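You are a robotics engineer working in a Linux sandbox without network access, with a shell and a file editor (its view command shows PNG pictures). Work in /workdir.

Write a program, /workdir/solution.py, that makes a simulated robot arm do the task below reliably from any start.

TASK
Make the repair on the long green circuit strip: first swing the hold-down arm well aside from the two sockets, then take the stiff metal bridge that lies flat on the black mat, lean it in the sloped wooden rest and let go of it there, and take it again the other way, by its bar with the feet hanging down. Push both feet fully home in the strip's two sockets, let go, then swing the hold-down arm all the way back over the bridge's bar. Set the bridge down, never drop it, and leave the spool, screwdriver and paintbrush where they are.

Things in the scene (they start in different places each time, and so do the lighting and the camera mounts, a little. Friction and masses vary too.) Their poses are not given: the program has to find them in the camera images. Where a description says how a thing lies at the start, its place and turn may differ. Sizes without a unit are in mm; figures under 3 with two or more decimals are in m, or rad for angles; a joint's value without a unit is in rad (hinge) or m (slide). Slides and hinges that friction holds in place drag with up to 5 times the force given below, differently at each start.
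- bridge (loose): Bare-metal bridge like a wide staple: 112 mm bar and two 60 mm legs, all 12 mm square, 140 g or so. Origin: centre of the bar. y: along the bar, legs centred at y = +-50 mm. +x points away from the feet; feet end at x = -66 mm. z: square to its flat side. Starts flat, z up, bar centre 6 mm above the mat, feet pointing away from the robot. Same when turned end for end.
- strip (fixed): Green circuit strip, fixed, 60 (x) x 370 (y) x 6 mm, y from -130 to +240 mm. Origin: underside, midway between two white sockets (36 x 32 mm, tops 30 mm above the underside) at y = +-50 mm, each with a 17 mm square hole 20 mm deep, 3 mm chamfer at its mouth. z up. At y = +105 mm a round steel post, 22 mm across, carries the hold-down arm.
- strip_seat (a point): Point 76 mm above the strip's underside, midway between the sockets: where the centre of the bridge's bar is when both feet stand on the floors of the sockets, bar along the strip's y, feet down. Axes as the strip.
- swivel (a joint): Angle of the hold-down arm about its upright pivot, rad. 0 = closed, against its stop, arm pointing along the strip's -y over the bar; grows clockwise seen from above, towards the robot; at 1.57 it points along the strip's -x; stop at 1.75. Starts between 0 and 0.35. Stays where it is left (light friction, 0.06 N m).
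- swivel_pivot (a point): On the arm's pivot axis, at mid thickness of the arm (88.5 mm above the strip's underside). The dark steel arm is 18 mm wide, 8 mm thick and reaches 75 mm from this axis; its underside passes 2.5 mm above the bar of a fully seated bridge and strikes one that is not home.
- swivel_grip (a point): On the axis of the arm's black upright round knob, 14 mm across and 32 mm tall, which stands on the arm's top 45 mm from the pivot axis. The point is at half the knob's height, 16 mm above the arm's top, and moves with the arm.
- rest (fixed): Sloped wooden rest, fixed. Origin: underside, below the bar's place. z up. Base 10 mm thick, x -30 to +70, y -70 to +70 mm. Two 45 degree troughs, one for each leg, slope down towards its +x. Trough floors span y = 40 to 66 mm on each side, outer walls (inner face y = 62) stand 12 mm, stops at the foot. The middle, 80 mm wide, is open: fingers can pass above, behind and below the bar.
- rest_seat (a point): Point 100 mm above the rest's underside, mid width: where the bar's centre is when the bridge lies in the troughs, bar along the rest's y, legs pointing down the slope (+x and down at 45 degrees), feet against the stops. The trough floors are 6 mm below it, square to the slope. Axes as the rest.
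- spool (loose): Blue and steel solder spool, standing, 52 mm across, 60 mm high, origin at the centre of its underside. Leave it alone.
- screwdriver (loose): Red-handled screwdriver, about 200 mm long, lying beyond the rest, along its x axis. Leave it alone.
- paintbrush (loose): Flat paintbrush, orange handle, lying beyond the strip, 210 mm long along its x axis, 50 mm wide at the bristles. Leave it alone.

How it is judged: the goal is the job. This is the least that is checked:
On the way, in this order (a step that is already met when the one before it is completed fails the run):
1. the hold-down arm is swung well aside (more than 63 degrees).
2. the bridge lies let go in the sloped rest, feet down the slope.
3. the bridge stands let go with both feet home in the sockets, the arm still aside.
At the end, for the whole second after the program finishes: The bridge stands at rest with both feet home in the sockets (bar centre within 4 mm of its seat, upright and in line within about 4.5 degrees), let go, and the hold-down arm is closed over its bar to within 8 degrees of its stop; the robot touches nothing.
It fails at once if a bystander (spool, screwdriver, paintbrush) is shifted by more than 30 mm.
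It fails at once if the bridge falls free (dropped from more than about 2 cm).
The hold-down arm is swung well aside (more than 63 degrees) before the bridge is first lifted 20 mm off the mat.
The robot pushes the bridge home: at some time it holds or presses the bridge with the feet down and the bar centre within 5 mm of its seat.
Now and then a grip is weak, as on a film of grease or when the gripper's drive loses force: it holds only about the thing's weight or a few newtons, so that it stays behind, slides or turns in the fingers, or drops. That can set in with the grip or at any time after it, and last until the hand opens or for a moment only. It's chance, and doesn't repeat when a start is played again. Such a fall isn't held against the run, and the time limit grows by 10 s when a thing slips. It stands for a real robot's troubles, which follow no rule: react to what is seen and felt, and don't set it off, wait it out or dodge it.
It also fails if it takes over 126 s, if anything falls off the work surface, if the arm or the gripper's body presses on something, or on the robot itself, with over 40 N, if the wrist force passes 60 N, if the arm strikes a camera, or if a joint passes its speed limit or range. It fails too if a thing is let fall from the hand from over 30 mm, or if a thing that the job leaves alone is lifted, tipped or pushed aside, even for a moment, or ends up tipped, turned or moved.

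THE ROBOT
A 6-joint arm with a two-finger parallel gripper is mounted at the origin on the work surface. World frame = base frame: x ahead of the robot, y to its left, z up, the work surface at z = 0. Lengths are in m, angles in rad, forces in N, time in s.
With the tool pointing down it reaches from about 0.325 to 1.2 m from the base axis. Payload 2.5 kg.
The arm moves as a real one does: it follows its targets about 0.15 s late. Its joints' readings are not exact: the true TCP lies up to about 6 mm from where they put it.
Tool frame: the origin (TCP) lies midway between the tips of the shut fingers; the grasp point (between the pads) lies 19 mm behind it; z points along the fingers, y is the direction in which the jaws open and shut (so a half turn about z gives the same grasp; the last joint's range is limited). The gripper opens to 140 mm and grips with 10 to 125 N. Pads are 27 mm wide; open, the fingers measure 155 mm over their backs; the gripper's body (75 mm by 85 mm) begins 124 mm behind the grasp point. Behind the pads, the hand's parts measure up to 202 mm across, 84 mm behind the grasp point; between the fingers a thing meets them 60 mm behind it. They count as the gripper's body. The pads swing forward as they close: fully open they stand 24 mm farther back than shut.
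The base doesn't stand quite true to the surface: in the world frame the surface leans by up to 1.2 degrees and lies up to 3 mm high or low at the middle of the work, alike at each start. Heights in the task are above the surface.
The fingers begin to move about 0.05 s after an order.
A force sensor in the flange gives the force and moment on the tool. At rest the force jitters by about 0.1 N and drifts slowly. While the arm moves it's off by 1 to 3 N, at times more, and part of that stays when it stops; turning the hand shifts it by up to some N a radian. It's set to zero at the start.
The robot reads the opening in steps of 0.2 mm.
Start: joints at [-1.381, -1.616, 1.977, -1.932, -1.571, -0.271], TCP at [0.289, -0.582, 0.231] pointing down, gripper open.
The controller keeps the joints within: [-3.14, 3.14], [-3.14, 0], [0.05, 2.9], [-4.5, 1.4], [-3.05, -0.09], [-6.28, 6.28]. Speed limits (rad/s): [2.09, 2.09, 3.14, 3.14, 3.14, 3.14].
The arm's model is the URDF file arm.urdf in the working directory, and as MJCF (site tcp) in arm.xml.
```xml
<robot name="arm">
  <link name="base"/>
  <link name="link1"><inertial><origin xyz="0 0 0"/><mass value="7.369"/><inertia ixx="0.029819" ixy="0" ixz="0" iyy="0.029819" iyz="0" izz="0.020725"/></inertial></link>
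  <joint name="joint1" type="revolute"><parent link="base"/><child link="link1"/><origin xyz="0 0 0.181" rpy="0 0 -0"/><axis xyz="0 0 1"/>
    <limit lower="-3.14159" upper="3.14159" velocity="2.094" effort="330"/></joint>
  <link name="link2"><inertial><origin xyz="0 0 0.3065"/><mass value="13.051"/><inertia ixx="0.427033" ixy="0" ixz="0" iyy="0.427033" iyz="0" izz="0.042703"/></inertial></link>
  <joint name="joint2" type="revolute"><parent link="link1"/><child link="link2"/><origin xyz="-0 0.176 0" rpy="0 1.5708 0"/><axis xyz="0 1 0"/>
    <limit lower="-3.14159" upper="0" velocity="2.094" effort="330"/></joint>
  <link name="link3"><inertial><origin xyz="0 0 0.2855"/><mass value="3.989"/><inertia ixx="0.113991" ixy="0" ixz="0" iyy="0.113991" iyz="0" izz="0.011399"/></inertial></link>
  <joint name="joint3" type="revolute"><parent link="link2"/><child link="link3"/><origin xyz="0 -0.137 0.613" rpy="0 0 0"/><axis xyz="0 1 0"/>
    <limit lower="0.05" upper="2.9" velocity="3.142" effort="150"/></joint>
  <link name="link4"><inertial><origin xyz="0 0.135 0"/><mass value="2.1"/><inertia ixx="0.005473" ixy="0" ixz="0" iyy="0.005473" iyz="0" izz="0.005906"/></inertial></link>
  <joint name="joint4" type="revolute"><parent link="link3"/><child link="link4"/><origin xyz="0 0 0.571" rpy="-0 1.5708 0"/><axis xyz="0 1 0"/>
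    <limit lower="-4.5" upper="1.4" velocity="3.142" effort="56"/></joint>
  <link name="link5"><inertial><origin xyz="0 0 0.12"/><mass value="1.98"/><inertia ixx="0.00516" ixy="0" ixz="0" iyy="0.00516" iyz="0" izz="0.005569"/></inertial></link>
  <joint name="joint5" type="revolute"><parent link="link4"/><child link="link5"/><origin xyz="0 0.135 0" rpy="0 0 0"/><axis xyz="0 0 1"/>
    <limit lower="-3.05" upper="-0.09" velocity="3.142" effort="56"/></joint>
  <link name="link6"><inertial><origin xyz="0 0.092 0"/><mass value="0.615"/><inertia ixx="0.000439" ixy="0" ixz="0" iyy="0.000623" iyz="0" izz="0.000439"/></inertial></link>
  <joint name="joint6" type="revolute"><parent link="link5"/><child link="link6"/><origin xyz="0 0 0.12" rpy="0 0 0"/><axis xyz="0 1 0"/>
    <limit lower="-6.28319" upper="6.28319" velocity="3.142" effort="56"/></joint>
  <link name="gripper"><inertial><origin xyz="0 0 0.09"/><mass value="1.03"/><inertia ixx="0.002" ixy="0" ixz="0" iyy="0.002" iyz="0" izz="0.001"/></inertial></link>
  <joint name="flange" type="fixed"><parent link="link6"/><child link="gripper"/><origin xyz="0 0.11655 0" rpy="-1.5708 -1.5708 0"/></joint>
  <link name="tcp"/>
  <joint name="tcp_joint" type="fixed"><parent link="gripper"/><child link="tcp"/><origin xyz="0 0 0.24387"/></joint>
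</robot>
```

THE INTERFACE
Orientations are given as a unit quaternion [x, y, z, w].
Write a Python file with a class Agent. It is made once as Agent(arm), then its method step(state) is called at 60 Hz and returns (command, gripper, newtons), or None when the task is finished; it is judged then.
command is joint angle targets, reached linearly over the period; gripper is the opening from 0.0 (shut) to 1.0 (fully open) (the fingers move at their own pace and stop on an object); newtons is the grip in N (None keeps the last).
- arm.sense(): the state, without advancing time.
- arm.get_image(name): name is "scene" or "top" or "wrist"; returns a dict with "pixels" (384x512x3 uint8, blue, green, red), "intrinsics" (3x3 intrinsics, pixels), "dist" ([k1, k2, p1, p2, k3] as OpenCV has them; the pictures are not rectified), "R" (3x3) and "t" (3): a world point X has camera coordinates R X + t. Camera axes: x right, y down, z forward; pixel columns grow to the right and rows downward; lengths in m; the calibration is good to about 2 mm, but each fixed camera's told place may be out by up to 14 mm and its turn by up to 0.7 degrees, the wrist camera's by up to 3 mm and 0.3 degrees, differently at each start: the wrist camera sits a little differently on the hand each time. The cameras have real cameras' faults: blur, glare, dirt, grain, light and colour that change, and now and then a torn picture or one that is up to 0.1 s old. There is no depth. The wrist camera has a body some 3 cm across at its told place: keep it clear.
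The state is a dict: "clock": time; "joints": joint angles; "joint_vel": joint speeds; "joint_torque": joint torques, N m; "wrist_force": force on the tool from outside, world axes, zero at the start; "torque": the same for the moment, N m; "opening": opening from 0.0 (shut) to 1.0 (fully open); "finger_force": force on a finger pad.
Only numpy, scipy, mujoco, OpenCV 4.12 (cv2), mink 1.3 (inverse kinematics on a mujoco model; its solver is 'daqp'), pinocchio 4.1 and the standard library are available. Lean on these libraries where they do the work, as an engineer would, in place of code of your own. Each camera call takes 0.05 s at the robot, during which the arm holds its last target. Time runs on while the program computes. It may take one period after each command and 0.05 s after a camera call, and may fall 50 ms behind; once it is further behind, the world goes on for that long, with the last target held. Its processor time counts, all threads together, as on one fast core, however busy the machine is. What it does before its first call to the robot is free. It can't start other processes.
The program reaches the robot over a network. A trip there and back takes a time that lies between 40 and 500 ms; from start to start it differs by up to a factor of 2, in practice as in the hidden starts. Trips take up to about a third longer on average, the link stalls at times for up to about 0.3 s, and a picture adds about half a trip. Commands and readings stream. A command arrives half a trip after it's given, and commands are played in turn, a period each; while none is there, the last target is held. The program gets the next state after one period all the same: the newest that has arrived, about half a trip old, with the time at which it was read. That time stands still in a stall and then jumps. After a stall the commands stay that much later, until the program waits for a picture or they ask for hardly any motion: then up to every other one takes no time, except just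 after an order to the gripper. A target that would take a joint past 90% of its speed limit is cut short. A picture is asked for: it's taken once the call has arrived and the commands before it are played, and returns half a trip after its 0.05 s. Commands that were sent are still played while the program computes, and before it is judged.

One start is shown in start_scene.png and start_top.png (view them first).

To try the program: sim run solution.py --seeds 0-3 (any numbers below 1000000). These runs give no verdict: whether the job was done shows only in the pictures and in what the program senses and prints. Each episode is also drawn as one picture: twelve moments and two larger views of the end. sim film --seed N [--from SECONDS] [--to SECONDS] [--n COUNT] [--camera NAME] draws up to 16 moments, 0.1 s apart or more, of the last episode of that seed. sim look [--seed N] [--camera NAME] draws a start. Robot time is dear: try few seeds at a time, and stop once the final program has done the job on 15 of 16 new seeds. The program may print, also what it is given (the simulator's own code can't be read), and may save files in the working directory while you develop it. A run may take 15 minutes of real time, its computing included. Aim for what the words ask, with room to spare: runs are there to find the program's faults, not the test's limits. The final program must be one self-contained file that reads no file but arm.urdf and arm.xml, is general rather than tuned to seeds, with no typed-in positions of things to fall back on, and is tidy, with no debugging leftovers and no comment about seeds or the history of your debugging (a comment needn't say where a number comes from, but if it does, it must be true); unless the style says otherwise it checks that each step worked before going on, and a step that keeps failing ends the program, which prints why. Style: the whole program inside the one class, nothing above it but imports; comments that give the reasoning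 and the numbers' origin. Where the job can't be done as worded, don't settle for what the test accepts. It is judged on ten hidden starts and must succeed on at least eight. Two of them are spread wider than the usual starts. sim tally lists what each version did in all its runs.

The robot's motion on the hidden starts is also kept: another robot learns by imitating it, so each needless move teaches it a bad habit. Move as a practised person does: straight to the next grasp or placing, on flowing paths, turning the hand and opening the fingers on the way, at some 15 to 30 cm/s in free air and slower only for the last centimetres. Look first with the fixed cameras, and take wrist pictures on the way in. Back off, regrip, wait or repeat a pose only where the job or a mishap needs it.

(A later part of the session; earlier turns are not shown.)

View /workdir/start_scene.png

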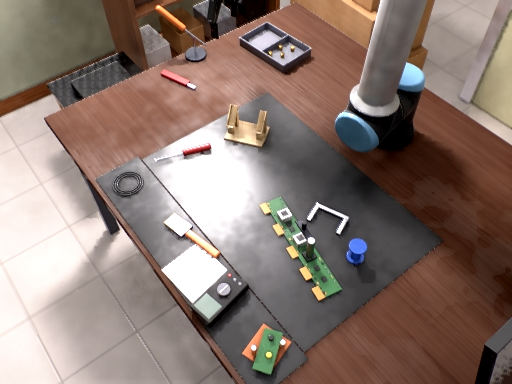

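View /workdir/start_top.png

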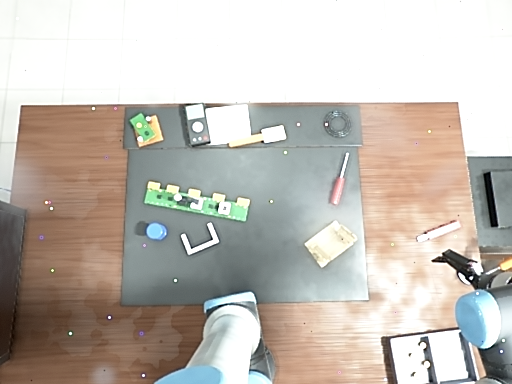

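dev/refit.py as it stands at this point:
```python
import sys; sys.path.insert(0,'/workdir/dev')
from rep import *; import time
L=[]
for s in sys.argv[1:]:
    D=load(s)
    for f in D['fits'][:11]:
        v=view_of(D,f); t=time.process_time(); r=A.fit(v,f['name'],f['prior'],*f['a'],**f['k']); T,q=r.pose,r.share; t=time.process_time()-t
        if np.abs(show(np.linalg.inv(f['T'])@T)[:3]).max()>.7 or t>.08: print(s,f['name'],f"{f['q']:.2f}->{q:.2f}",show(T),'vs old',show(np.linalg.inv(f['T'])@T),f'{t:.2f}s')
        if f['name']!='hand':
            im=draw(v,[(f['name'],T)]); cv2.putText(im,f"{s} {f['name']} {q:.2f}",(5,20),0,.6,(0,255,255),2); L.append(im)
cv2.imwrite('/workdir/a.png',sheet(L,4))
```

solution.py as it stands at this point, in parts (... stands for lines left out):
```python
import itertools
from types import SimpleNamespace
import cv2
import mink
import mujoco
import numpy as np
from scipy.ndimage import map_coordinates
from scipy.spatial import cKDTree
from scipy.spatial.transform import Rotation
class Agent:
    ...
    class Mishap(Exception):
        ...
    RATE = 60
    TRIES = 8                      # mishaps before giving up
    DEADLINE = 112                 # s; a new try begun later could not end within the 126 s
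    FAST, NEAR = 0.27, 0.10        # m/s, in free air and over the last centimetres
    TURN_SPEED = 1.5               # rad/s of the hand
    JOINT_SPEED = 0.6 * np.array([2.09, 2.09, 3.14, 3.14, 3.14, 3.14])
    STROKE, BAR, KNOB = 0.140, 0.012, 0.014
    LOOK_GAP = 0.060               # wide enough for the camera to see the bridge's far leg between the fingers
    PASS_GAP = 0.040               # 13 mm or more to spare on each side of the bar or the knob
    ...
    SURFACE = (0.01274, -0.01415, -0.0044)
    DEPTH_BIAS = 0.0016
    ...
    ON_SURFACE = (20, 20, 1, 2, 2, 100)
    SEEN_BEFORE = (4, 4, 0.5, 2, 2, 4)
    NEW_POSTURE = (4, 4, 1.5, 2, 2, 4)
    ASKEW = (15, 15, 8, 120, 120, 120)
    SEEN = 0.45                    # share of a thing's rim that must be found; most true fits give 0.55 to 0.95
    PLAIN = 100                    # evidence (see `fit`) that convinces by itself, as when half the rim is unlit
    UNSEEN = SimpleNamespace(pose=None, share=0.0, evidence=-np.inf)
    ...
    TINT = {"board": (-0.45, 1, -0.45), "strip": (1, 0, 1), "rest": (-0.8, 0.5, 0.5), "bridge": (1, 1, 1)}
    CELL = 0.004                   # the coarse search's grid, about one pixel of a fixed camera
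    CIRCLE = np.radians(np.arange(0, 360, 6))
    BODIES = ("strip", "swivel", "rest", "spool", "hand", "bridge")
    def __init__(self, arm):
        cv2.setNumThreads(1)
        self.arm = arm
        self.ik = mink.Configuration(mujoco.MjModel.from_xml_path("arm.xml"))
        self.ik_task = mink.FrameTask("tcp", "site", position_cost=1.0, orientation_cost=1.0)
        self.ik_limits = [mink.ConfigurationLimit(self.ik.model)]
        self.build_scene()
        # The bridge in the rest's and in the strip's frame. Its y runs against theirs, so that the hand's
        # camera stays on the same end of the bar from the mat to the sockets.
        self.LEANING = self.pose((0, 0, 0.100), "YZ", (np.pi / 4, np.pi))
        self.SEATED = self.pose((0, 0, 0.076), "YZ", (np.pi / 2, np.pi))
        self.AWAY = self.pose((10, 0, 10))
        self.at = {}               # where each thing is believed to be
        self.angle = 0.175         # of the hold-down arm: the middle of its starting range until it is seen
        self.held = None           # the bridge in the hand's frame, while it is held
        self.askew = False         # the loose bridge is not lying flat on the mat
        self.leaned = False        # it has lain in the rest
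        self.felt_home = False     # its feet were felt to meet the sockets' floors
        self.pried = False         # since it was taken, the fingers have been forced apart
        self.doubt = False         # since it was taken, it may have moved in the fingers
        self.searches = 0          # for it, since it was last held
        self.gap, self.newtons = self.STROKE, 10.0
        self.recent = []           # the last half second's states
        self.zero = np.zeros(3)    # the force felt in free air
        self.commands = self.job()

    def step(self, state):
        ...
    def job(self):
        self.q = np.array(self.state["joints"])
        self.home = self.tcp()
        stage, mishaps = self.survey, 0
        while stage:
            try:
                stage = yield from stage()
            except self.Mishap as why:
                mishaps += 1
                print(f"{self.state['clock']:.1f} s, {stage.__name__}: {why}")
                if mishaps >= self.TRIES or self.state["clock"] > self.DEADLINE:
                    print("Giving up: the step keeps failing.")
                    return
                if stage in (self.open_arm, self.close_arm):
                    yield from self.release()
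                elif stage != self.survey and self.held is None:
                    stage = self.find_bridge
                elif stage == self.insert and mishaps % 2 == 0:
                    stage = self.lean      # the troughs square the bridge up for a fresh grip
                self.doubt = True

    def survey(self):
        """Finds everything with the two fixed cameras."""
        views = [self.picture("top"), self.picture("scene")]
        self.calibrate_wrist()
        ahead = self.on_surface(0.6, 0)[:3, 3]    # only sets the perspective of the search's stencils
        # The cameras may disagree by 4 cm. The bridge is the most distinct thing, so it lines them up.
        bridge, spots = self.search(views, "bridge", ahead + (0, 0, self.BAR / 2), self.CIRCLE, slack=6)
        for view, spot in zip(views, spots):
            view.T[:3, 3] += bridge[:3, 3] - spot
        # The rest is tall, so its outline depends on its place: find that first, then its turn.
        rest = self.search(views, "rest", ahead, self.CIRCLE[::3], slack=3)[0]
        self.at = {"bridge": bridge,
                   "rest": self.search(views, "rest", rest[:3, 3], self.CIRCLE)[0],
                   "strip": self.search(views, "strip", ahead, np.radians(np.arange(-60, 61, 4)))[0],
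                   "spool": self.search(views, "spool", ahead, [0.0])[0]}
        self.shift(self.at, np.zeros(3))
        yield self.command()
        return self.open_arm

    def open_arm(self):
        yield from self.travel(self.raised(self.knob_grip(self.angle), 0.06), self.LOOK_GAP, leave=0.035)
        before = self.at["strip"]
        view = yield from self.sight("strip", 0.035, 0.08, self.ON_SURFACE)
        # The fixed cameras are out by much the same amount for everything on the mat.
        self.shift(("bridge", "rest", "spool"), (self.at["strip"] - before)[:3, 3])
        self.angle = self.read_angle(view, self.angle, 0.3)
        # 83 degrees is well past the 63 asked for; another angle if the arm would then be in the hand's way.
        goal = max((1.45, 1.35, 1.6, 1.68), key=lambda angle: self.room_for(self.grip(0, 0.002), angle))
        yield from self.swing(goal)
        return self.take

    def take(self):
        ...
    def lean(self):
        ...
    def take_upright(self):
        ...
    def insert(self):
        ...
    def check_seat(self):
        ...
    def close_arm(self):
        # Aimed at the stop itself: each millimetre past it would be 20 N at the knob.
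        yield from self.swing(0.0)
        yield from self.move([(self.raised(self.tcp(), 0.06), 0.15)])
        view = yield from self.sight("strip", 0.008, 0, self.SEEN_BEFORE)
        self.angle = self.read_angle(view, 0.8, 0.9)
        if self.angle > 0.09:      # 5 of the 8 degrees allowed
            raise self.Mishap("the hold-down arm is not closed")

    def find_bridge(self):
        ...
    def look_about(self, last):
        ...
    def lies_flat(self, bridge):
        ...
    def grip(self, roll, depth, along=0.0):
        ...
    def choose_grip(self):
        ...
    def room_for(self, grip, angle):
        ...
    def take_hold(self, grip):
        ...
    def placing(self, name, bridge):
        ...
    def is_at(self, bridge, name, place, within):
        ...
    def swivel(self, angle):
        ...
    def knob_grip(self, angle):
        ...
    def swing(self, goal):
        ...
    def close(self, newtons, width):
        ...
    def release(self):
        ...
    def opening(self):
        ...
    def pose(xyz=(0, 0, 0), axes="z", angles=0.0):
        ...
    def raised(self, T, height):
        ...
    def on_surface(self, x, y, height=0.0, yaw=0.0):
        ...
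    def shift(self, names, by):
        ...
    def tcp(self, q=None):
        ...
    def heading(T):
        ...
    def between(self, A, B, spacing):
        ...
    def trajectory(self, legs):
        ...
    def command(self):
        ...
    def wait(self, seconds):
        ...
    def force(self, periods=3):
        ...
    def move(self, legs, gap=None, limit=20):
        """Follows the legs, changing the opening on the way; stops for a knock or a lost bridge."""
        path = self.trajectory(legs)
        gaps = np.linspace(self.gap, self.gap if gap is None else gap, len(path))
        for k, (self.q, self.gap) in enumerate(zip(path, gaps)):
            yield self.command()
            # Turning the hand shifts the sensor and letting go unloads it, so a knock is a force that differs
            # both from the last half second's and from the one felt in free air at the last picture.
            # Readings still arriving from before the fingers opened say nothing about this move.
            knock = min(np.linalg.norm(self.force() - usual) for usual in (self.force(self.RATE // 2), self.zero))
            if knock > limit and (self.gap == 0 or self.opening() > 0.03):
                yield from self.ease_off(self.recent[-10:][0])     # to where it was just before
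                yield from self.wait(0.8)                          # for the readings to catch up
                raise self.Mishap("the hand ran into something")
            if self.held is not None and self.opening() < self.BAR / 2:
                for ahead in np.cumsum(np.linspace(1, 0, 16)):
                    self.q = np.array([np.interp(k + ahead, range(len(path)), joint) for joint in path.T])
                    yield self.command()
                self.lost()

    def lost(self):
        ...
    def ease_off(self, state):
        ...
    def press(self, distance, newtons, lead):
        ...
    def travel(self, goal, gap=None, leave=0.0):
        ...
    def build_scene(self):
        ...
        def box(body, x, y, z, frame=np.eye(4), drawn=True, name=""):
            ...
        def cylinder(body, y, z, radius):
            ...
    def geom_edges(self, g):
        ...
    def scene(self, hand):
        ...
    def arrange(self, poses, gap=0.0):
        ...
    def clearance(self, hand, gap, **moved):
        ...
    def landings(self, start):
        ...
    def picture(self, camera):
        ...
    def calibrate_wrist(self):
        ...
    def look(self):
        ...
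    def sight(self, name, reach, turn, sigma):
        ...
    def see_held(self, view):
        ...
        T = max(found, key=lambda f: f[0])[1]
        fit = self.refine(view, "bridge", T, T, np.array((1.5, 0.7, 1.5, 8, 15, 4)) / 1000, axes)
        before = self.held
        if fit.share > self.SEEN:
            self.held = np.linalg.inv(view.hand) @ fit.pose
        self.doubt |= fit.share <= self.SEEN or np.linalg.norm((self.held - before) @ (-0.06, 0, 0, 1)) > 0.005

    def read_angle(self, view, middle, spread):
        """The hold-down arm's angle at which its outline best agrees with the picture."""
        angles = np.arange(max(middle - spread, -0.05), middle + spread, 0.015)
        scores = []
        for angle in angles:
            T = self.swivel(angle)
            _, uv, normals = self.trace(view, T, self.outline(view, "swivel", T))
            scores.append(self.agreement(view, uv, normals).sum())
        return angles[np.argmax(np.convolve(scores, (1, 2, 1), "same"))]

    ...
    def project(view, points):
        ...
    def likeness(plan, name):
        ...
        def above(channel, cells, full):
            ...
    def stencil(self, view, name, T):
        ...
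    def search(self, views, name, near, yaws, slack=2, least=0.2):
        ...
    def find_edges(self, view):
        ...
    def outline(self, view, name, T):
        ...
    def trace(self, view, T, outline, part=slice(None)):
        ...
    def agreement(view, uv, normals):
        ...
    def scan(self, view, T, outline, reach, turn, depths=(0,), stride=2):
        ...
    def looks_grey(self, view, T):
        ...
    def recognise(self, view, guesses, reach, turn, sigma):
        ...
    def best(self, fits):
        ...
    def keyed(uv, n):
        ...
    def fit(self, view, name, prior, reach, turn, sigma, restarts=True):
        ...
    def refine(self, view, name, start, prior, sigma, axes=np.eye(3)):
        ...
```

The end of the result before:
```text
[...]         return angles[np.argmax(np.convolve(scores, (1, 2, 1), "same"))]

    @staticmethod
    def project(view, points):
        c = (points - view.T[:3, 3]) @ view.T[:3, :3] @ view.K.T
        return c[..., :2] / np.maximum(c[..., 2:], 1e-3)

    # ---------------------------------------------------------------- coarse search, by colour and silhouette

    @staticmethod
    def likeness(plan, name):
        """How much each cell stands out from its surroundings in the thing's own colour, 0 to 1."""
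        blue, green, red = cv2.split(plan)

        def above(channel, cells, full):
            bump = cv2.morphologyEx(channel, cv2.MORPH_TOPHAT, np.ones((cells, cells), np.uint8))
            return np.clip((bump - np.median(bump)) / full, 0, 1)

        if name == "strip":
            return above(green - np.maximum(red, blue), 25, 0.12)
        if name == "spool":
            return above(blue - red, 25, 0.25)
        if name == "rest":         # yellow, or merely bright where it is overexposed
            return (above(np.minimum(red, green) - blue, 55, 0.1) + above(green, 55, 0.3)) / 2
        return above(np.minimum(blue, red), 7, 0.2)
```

```bash
cd /workdir && python - <<'E'
s=open('solution.py').read()
def rep(a,b,n=1):
    global s
    assert s.count(a)==n,(s.count(a),a); s=s.replace(a,b)
old=s[s.index('        stage, mishaps = self.survey, 0'):s.index('    def survey(')]
rep(old,'''        stage = self.survey
        while stage:
            try:
                stage = yield from stage()
            except self.Mishap as why:
                self.mishaps += 1
                print(f"{self.state['clock']:.1f} s, {stage.__name__}: {why}")
                if self.mishaps >= self.TRIES or self.state["clock"] > self.DEADLINE:
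                    print("Giving up: the step keeps failing.")
                    return
                stage = yield from self.way_on(stage)

    def way_on(self, failed):
        """The step to take after one has failed."""
        self.doubt = True
        if failed in (self.survey, self.open_arm):
            yield from self.release()
            return failed
        if failed in (self.close_arm, self.check_arm):
            yield from self.release()
            return self.check_arm if failed == self.close_arm else self.close_arm
        if self.held is None:
            return self.find_bridge
        # Every other time, the troughs square the bridge up for a fresh grip.
        return self.lean if self.mishaps % 2 == 0 else failed

''')
rep('''        self.searches = 0          # for it, since it was last held
''','''        self.searches = 0          # for it, since it was last held
        self.mishaps = 0
''')
rep("        self.angle = self.read_angle(view, self.angle, 0.3)\n","        self.angle = self.read_angle(view, 1.75 if self.mishaps else 0.5)    # it starts at 0.35 or less\n")
rep('''        yield from self.swing(0.0)
        yield from self.move''','''        yield from self.swing(0.0)
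        return self.check_arm

    def check_arm(self):
        yield from self.move''')
rep("self.read_angle(view, 0.8, 0.9)","self.read_angle(view, 1.75)")
rep('''    def read_angle(self, view, middle, spread):
        """The hold-down arm's angle at which its outline best agrees with the picture."""
        angles = np.arange(max(middle - spread, -0.05), middle + spread, 0.015)''','''    def read_angle(self, view, most):
        """The hold-down arm's angle at which its outline best agrees with the picture."""
        angles = np.arange(-0.05, most, 0.015)''')
rep('''                for ahead in np.cumsum(np.linspace(1, 0, 16)):
''','''                for ahead in np.cumsum(np.linspace(1, 0, 16)):     # brakes along the path
''')
open('solution.py','w').write(s)
E
awk 'length>120{print FILENAME": "FNR}' solution.py; sim run solution.py --seeds 100-107
```

```text
seed 100: ran (38.78 s, 2.42 s of it while the program computed)
  peaks (forces smoothed over 0.04 s; joint_speed as a share of its limit): {'wrist_N': 20.91, 'joint_speed': 0.6}
seed 101: ran (39.96 s, 2.58 s of it while the program computed)
  peaks (forces smoothed over 0.04 s; joint_speed as a share of its limit): {'wrist_N': 24.57, 'joint_speed': 0.6}
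seed 102: ran (38.94 s, 2.6 s of it while the program computed)
  peaks (forces smoothed over 0.04 s; joint_speed as a share of its limit): {'wrist_N': 19.36, 'joint_speed': 0.53}
seed 103: ran (36.78 s, 2.67 s of it while the program computed)
  peaks (forces smoothed over 0.04 s; joint_speed as a share of its limit): {'wrist_N': 32.16, 'joint_speed': 0.6}
seed 104: ran (36.48 s, 2.51 s of it while the program computed)
  peaks (forces smoothed over 0.04 s; joint_speed as a share of its limit): {'wrist_N': 26.5, 'joint_speed': 0.56}
seed 105: ran (41.17 s, 2.24 s of it while the program computed)
  peaks (forces smoothed over 0.04 s; joint_speed as a share of its limit): {'wrist_N': 19.31, 'joint_speed': 0.58}
seed 106: ran (36.05 s, 2.62 s of it while the program computed)
  peaks (forces smoothed over 0.04 s; joint_speed as a share of its limit): {'wrist_N': 25.74, 'joint_speed': 0.56}
seed 107: ran (41.31 s, 2.87 s of it while the program computed)
  peaks (forces smoothed over 0.04 s; joint_speed as a share of its limit): {'wrist_N': 17.47, 'joint_speed': 0.6}
  printed:
    13.5 s, lean: the bridge slipped out of the fingers
seed 100 drawn, picture: /workdir/pics/film_81_100.png
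seed 101 drawn, picture: /workdir/pics/film_81_101.png
seed 102 drawn, picture: /workdir/pics/film_81_102.png
seed 103 drawn, picture: /workdir/pics/film_81_103.png
seed 104 drawn, picture: /workdir/pics/film_81_104.png
seed 105 drawn, picture: /workdir/pics/film_81_105.png
seed 106 drawn, picture: /workdir/pics/film_81_106.png
seed 107 drawn, picture: /workdir/pics/film_81_107.png
8 run
```

View /workdir/pics/film_81_107.png

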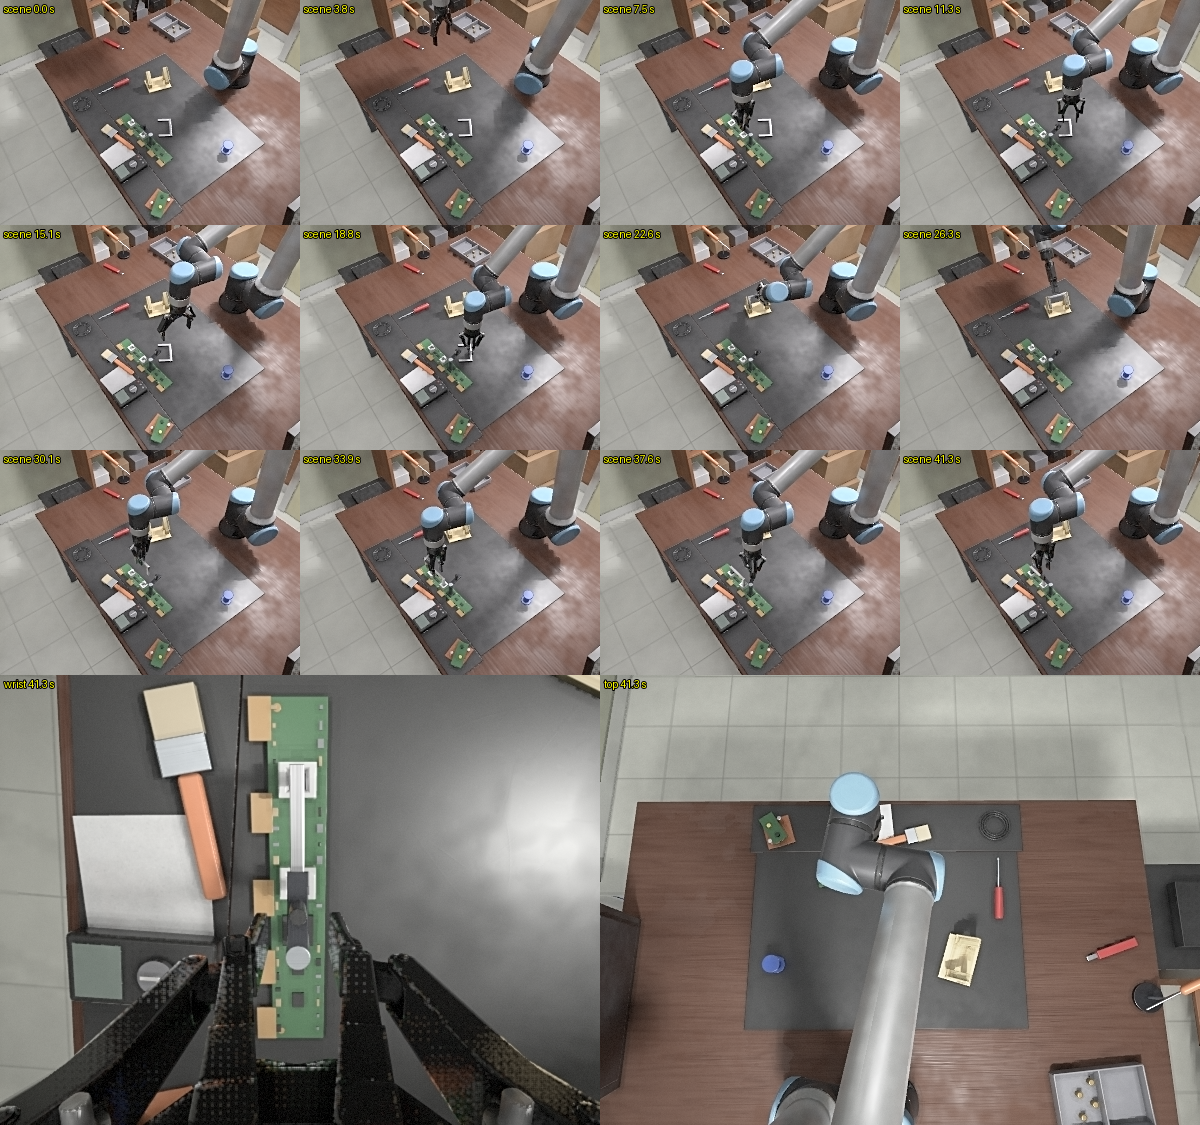

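```bash
cd /workdir && sim run solution.py --seeds 108-115 | grep -v drawn; python - <<'E'
import cv2,glob,numpy as np
L=[]
for s in range(100,116):
    im=cv2.imread(sorted(glob.glob(f'/workdir/pics/film_*_{s}.png'))[-1])[675:1010,210:390]
    im=cv2.resize(im,None,fx=1.4,fy=1.4); cv2.putText(im,str(s),(5,25),0,.8,(0,255,255),2); L.append(im)
cv2.imwrite('/workdir/a.png',np.vstack([np.hstack(L[:8]),np.hstack(L[8:])]))
E
sim tally | tail -5
```

View /workdir/a.png

```text
seed 108: ran (37.63 s, 2.29 s of it while the program computed)
  peaks (forces smoothed over 0.04 s; joint_speed as a share of its limit): {'wrist_N': 21.86, 'joint_speed': 0.6}
seed 109: ran (39.62 s, 2.51 s of it while the program computed)
  peaks (forces smoothed over 0.04 s; joint_speed as a share of its limit): {'wrist_N': 23.43, 'joint_speed': 0.6}
seed 110: ran (39.75 s, 2.41 s of it while the program computed)
  peaks (forces smoothed over 0.04 s; joint_speed as a share of its limit): {'wrist_N': 20.47, 'joint_speed': 0.6}
seed 111: ran (35.32 s, 2.44 s of it while the program computed)
  peaks (forces smoothed over 0.04 s; joint_speed as a share of its limit): {'wrist_N': 20.23, 'joint_speed': 0.6}
seed 112: ran (36.48 s, 2.24 s of it while the program computed)
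  peaks (forces smoothed over 0.04 s; joint_speed as a share of its limit): {'wrist_N': 21.45, 'joint_speed': 0.6}
seed 113: ran (38.82 s, 2.27 s of it while the program computed)
  peaks (forces smoothed over 0.04 s; joint_speed as a share of its limit): {'wrist_N': 18.17, 'joint_speed': 0.6}
seed 114: ran (36.04 s, 2.42 s of it while the program computed)
  peaks (forces smoothed over 0.04 s; joint_speed as a share of its limit): {'wrist_N': 23.15, 'joint_speed': 0.6}
seed 115: ran (39.36 s, 2.34 s of it while the program computed)
  peaks (forces smoothed over 0.04 s; joint_speed as a share of its limit): {'wrist_N': 28.44, 'joint_speed': 0.52}
8 run
version 23, dev/logged.py: 1 runs, on seeds 21; peak wrist force 26 N, highest fall 2 mm, largest shift of a thing to be left alone 0 mm
version 24, dev/logged.py: 1 runs, on seeds 18; peak wrist force 25 N, highest fall 0 mm, largest shift of a thing to be left alone 0 mm
version 25, dev/logged.py: 1 runs, on seeds 20; peak wrist force 25 N, highest fall 10 mm, largest shift of a thing to be left alone 0 mm
version 26, dev/logged.py: 1 runs, on seeds 22; peak wrist force 27 N, highest fall 11 mm, largest shift of a thing to be left alone 0 mm
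version 27, solution.py as it stands: 16 runs, on seeds 100-115; peak wrist force 32 N, highest fall 0 mm, largest shift of a thing to be left alone 0 mm
```

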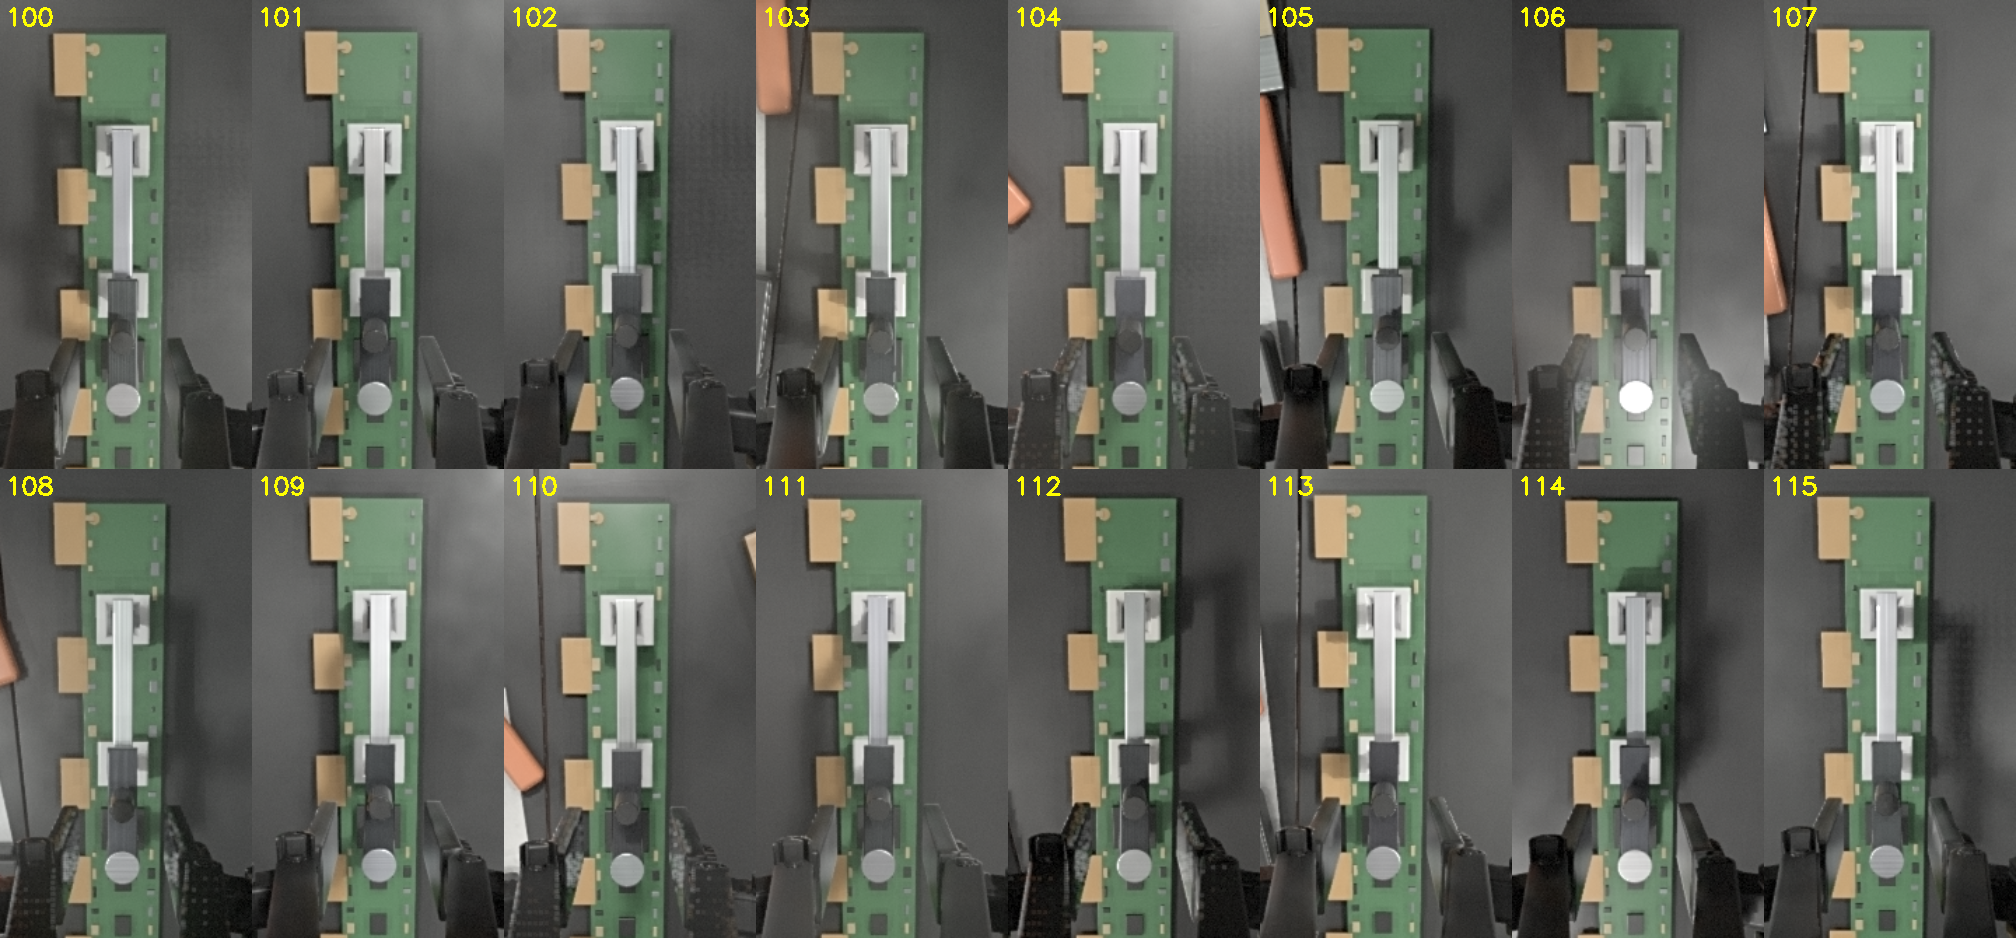

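```bash
cd /workdir && sim tally | sed -n '11,30p' | cut -c1-150; grep -nE "seed|print\(|open\(" solution.py; grep -nE "^[^ ]" solution.py; wc -l solution.py
```

```text
version 25, dev/logged.py: 1 runs, on seeds 20; peak wrist force 25 N, highest fall 10 mm, largest shift of a thing to be left alone 0 mm
version 26, dev/logged.py: 1 runs, on seeds 22; peak wrist force 27 N, highest fall 11 mm, largest shift of a thing to be left alone 0 mm
version 27, solution.py as it stands: 16 runs, on seeds 100-115; peak wrist force 32 N, highest fall 0 mm, largest shift of a thing to be left alone 0
105:                print(f"{self.state['clock']:.1f} s, {stage.__name__}: {why}")
107:                    print("Giving up: the step keeps failing.")
1:import itertools
2:from types import SimpleNamespace
4:import cv2
5:import mink
6:import mujoco
7:import numpy as np
8:from scipy.ndimage import map_coordinates
9:from scipy.spatial import cKDTree
10:from scipy.spatial.transform import Rotation
13:class Agent:
980 solution.py
```

```bash
cd /workdir && sim tally | cut -c1-220
```

```text
versions 1-15: 62 runs
version 16, dev/logged.py: 1 runs, on seeds 15; peak wrist force 58 N, highest fall 0 mm, largest shift of a thing to be left alone 0 mm
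version 17, dev/logged.py: 1 runs, on seeds 16; peak wrist force 22 N, highest fall 0 mm, largest shift of a thing to be left alone 0 mm
version 18, dev/logged.py: 1 runs, on seeds 17; peak wrist force 22 N, highest fall 88 mm, largest shift of a thing to be left alone 0 mm
version 19, dev/logged.py: 1 runs, on seeds 18; peak wrist force 60 N, highest fall 11 mm, largest shift of a thing to be left alone 0 mm
version 20, dev/logged.py: 1 runs, on seeds 19; peak wrist force 33 N, highest fall 43 mm, largest shift of a thing to be left alone 0 mm
version 21, dev/logged.py: 1 runs, on seeds 20; peak wrist force 61 N, highest fall 11 mm, largest shift of a thing to be left alone 0 mm
version 22, dev/logged.py: 1 runs, on seeds 21; peak wrist force 25 N, highest fall 47 mm, largest shift of a thing to be left alone 0 mm
version 23, dev/logged.py: 1 runs, on seeds 21; peak wrist force 26 N, highest fall 2 mm, largest shift of a thing to be left alone 0 mm
version 24, dev/logged.py: 1 runs, on seeds 18; peak wrist force 25 N, highest fall 0 mm, largest shift of a thing to be left alone 0 mm
version 25, dev/logged.py: 1 runs, on seeds 20; peak wrist force 25 N, highest fall 10 mm, largest shift of a thing to be left alone 0 mm
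version 26, dev/logged.py: 1 runs, on seeds 22; peak wrist force 27 N, highest fall 11 mm, largest shift of a thing to be left alone 0 mm
version 27, solution.py as it stands: 16 runs, on seeds 100-115; peak wrist force 32 N, highest fall 0 mm, largest shift of a thing to be left alone 0 mm
```

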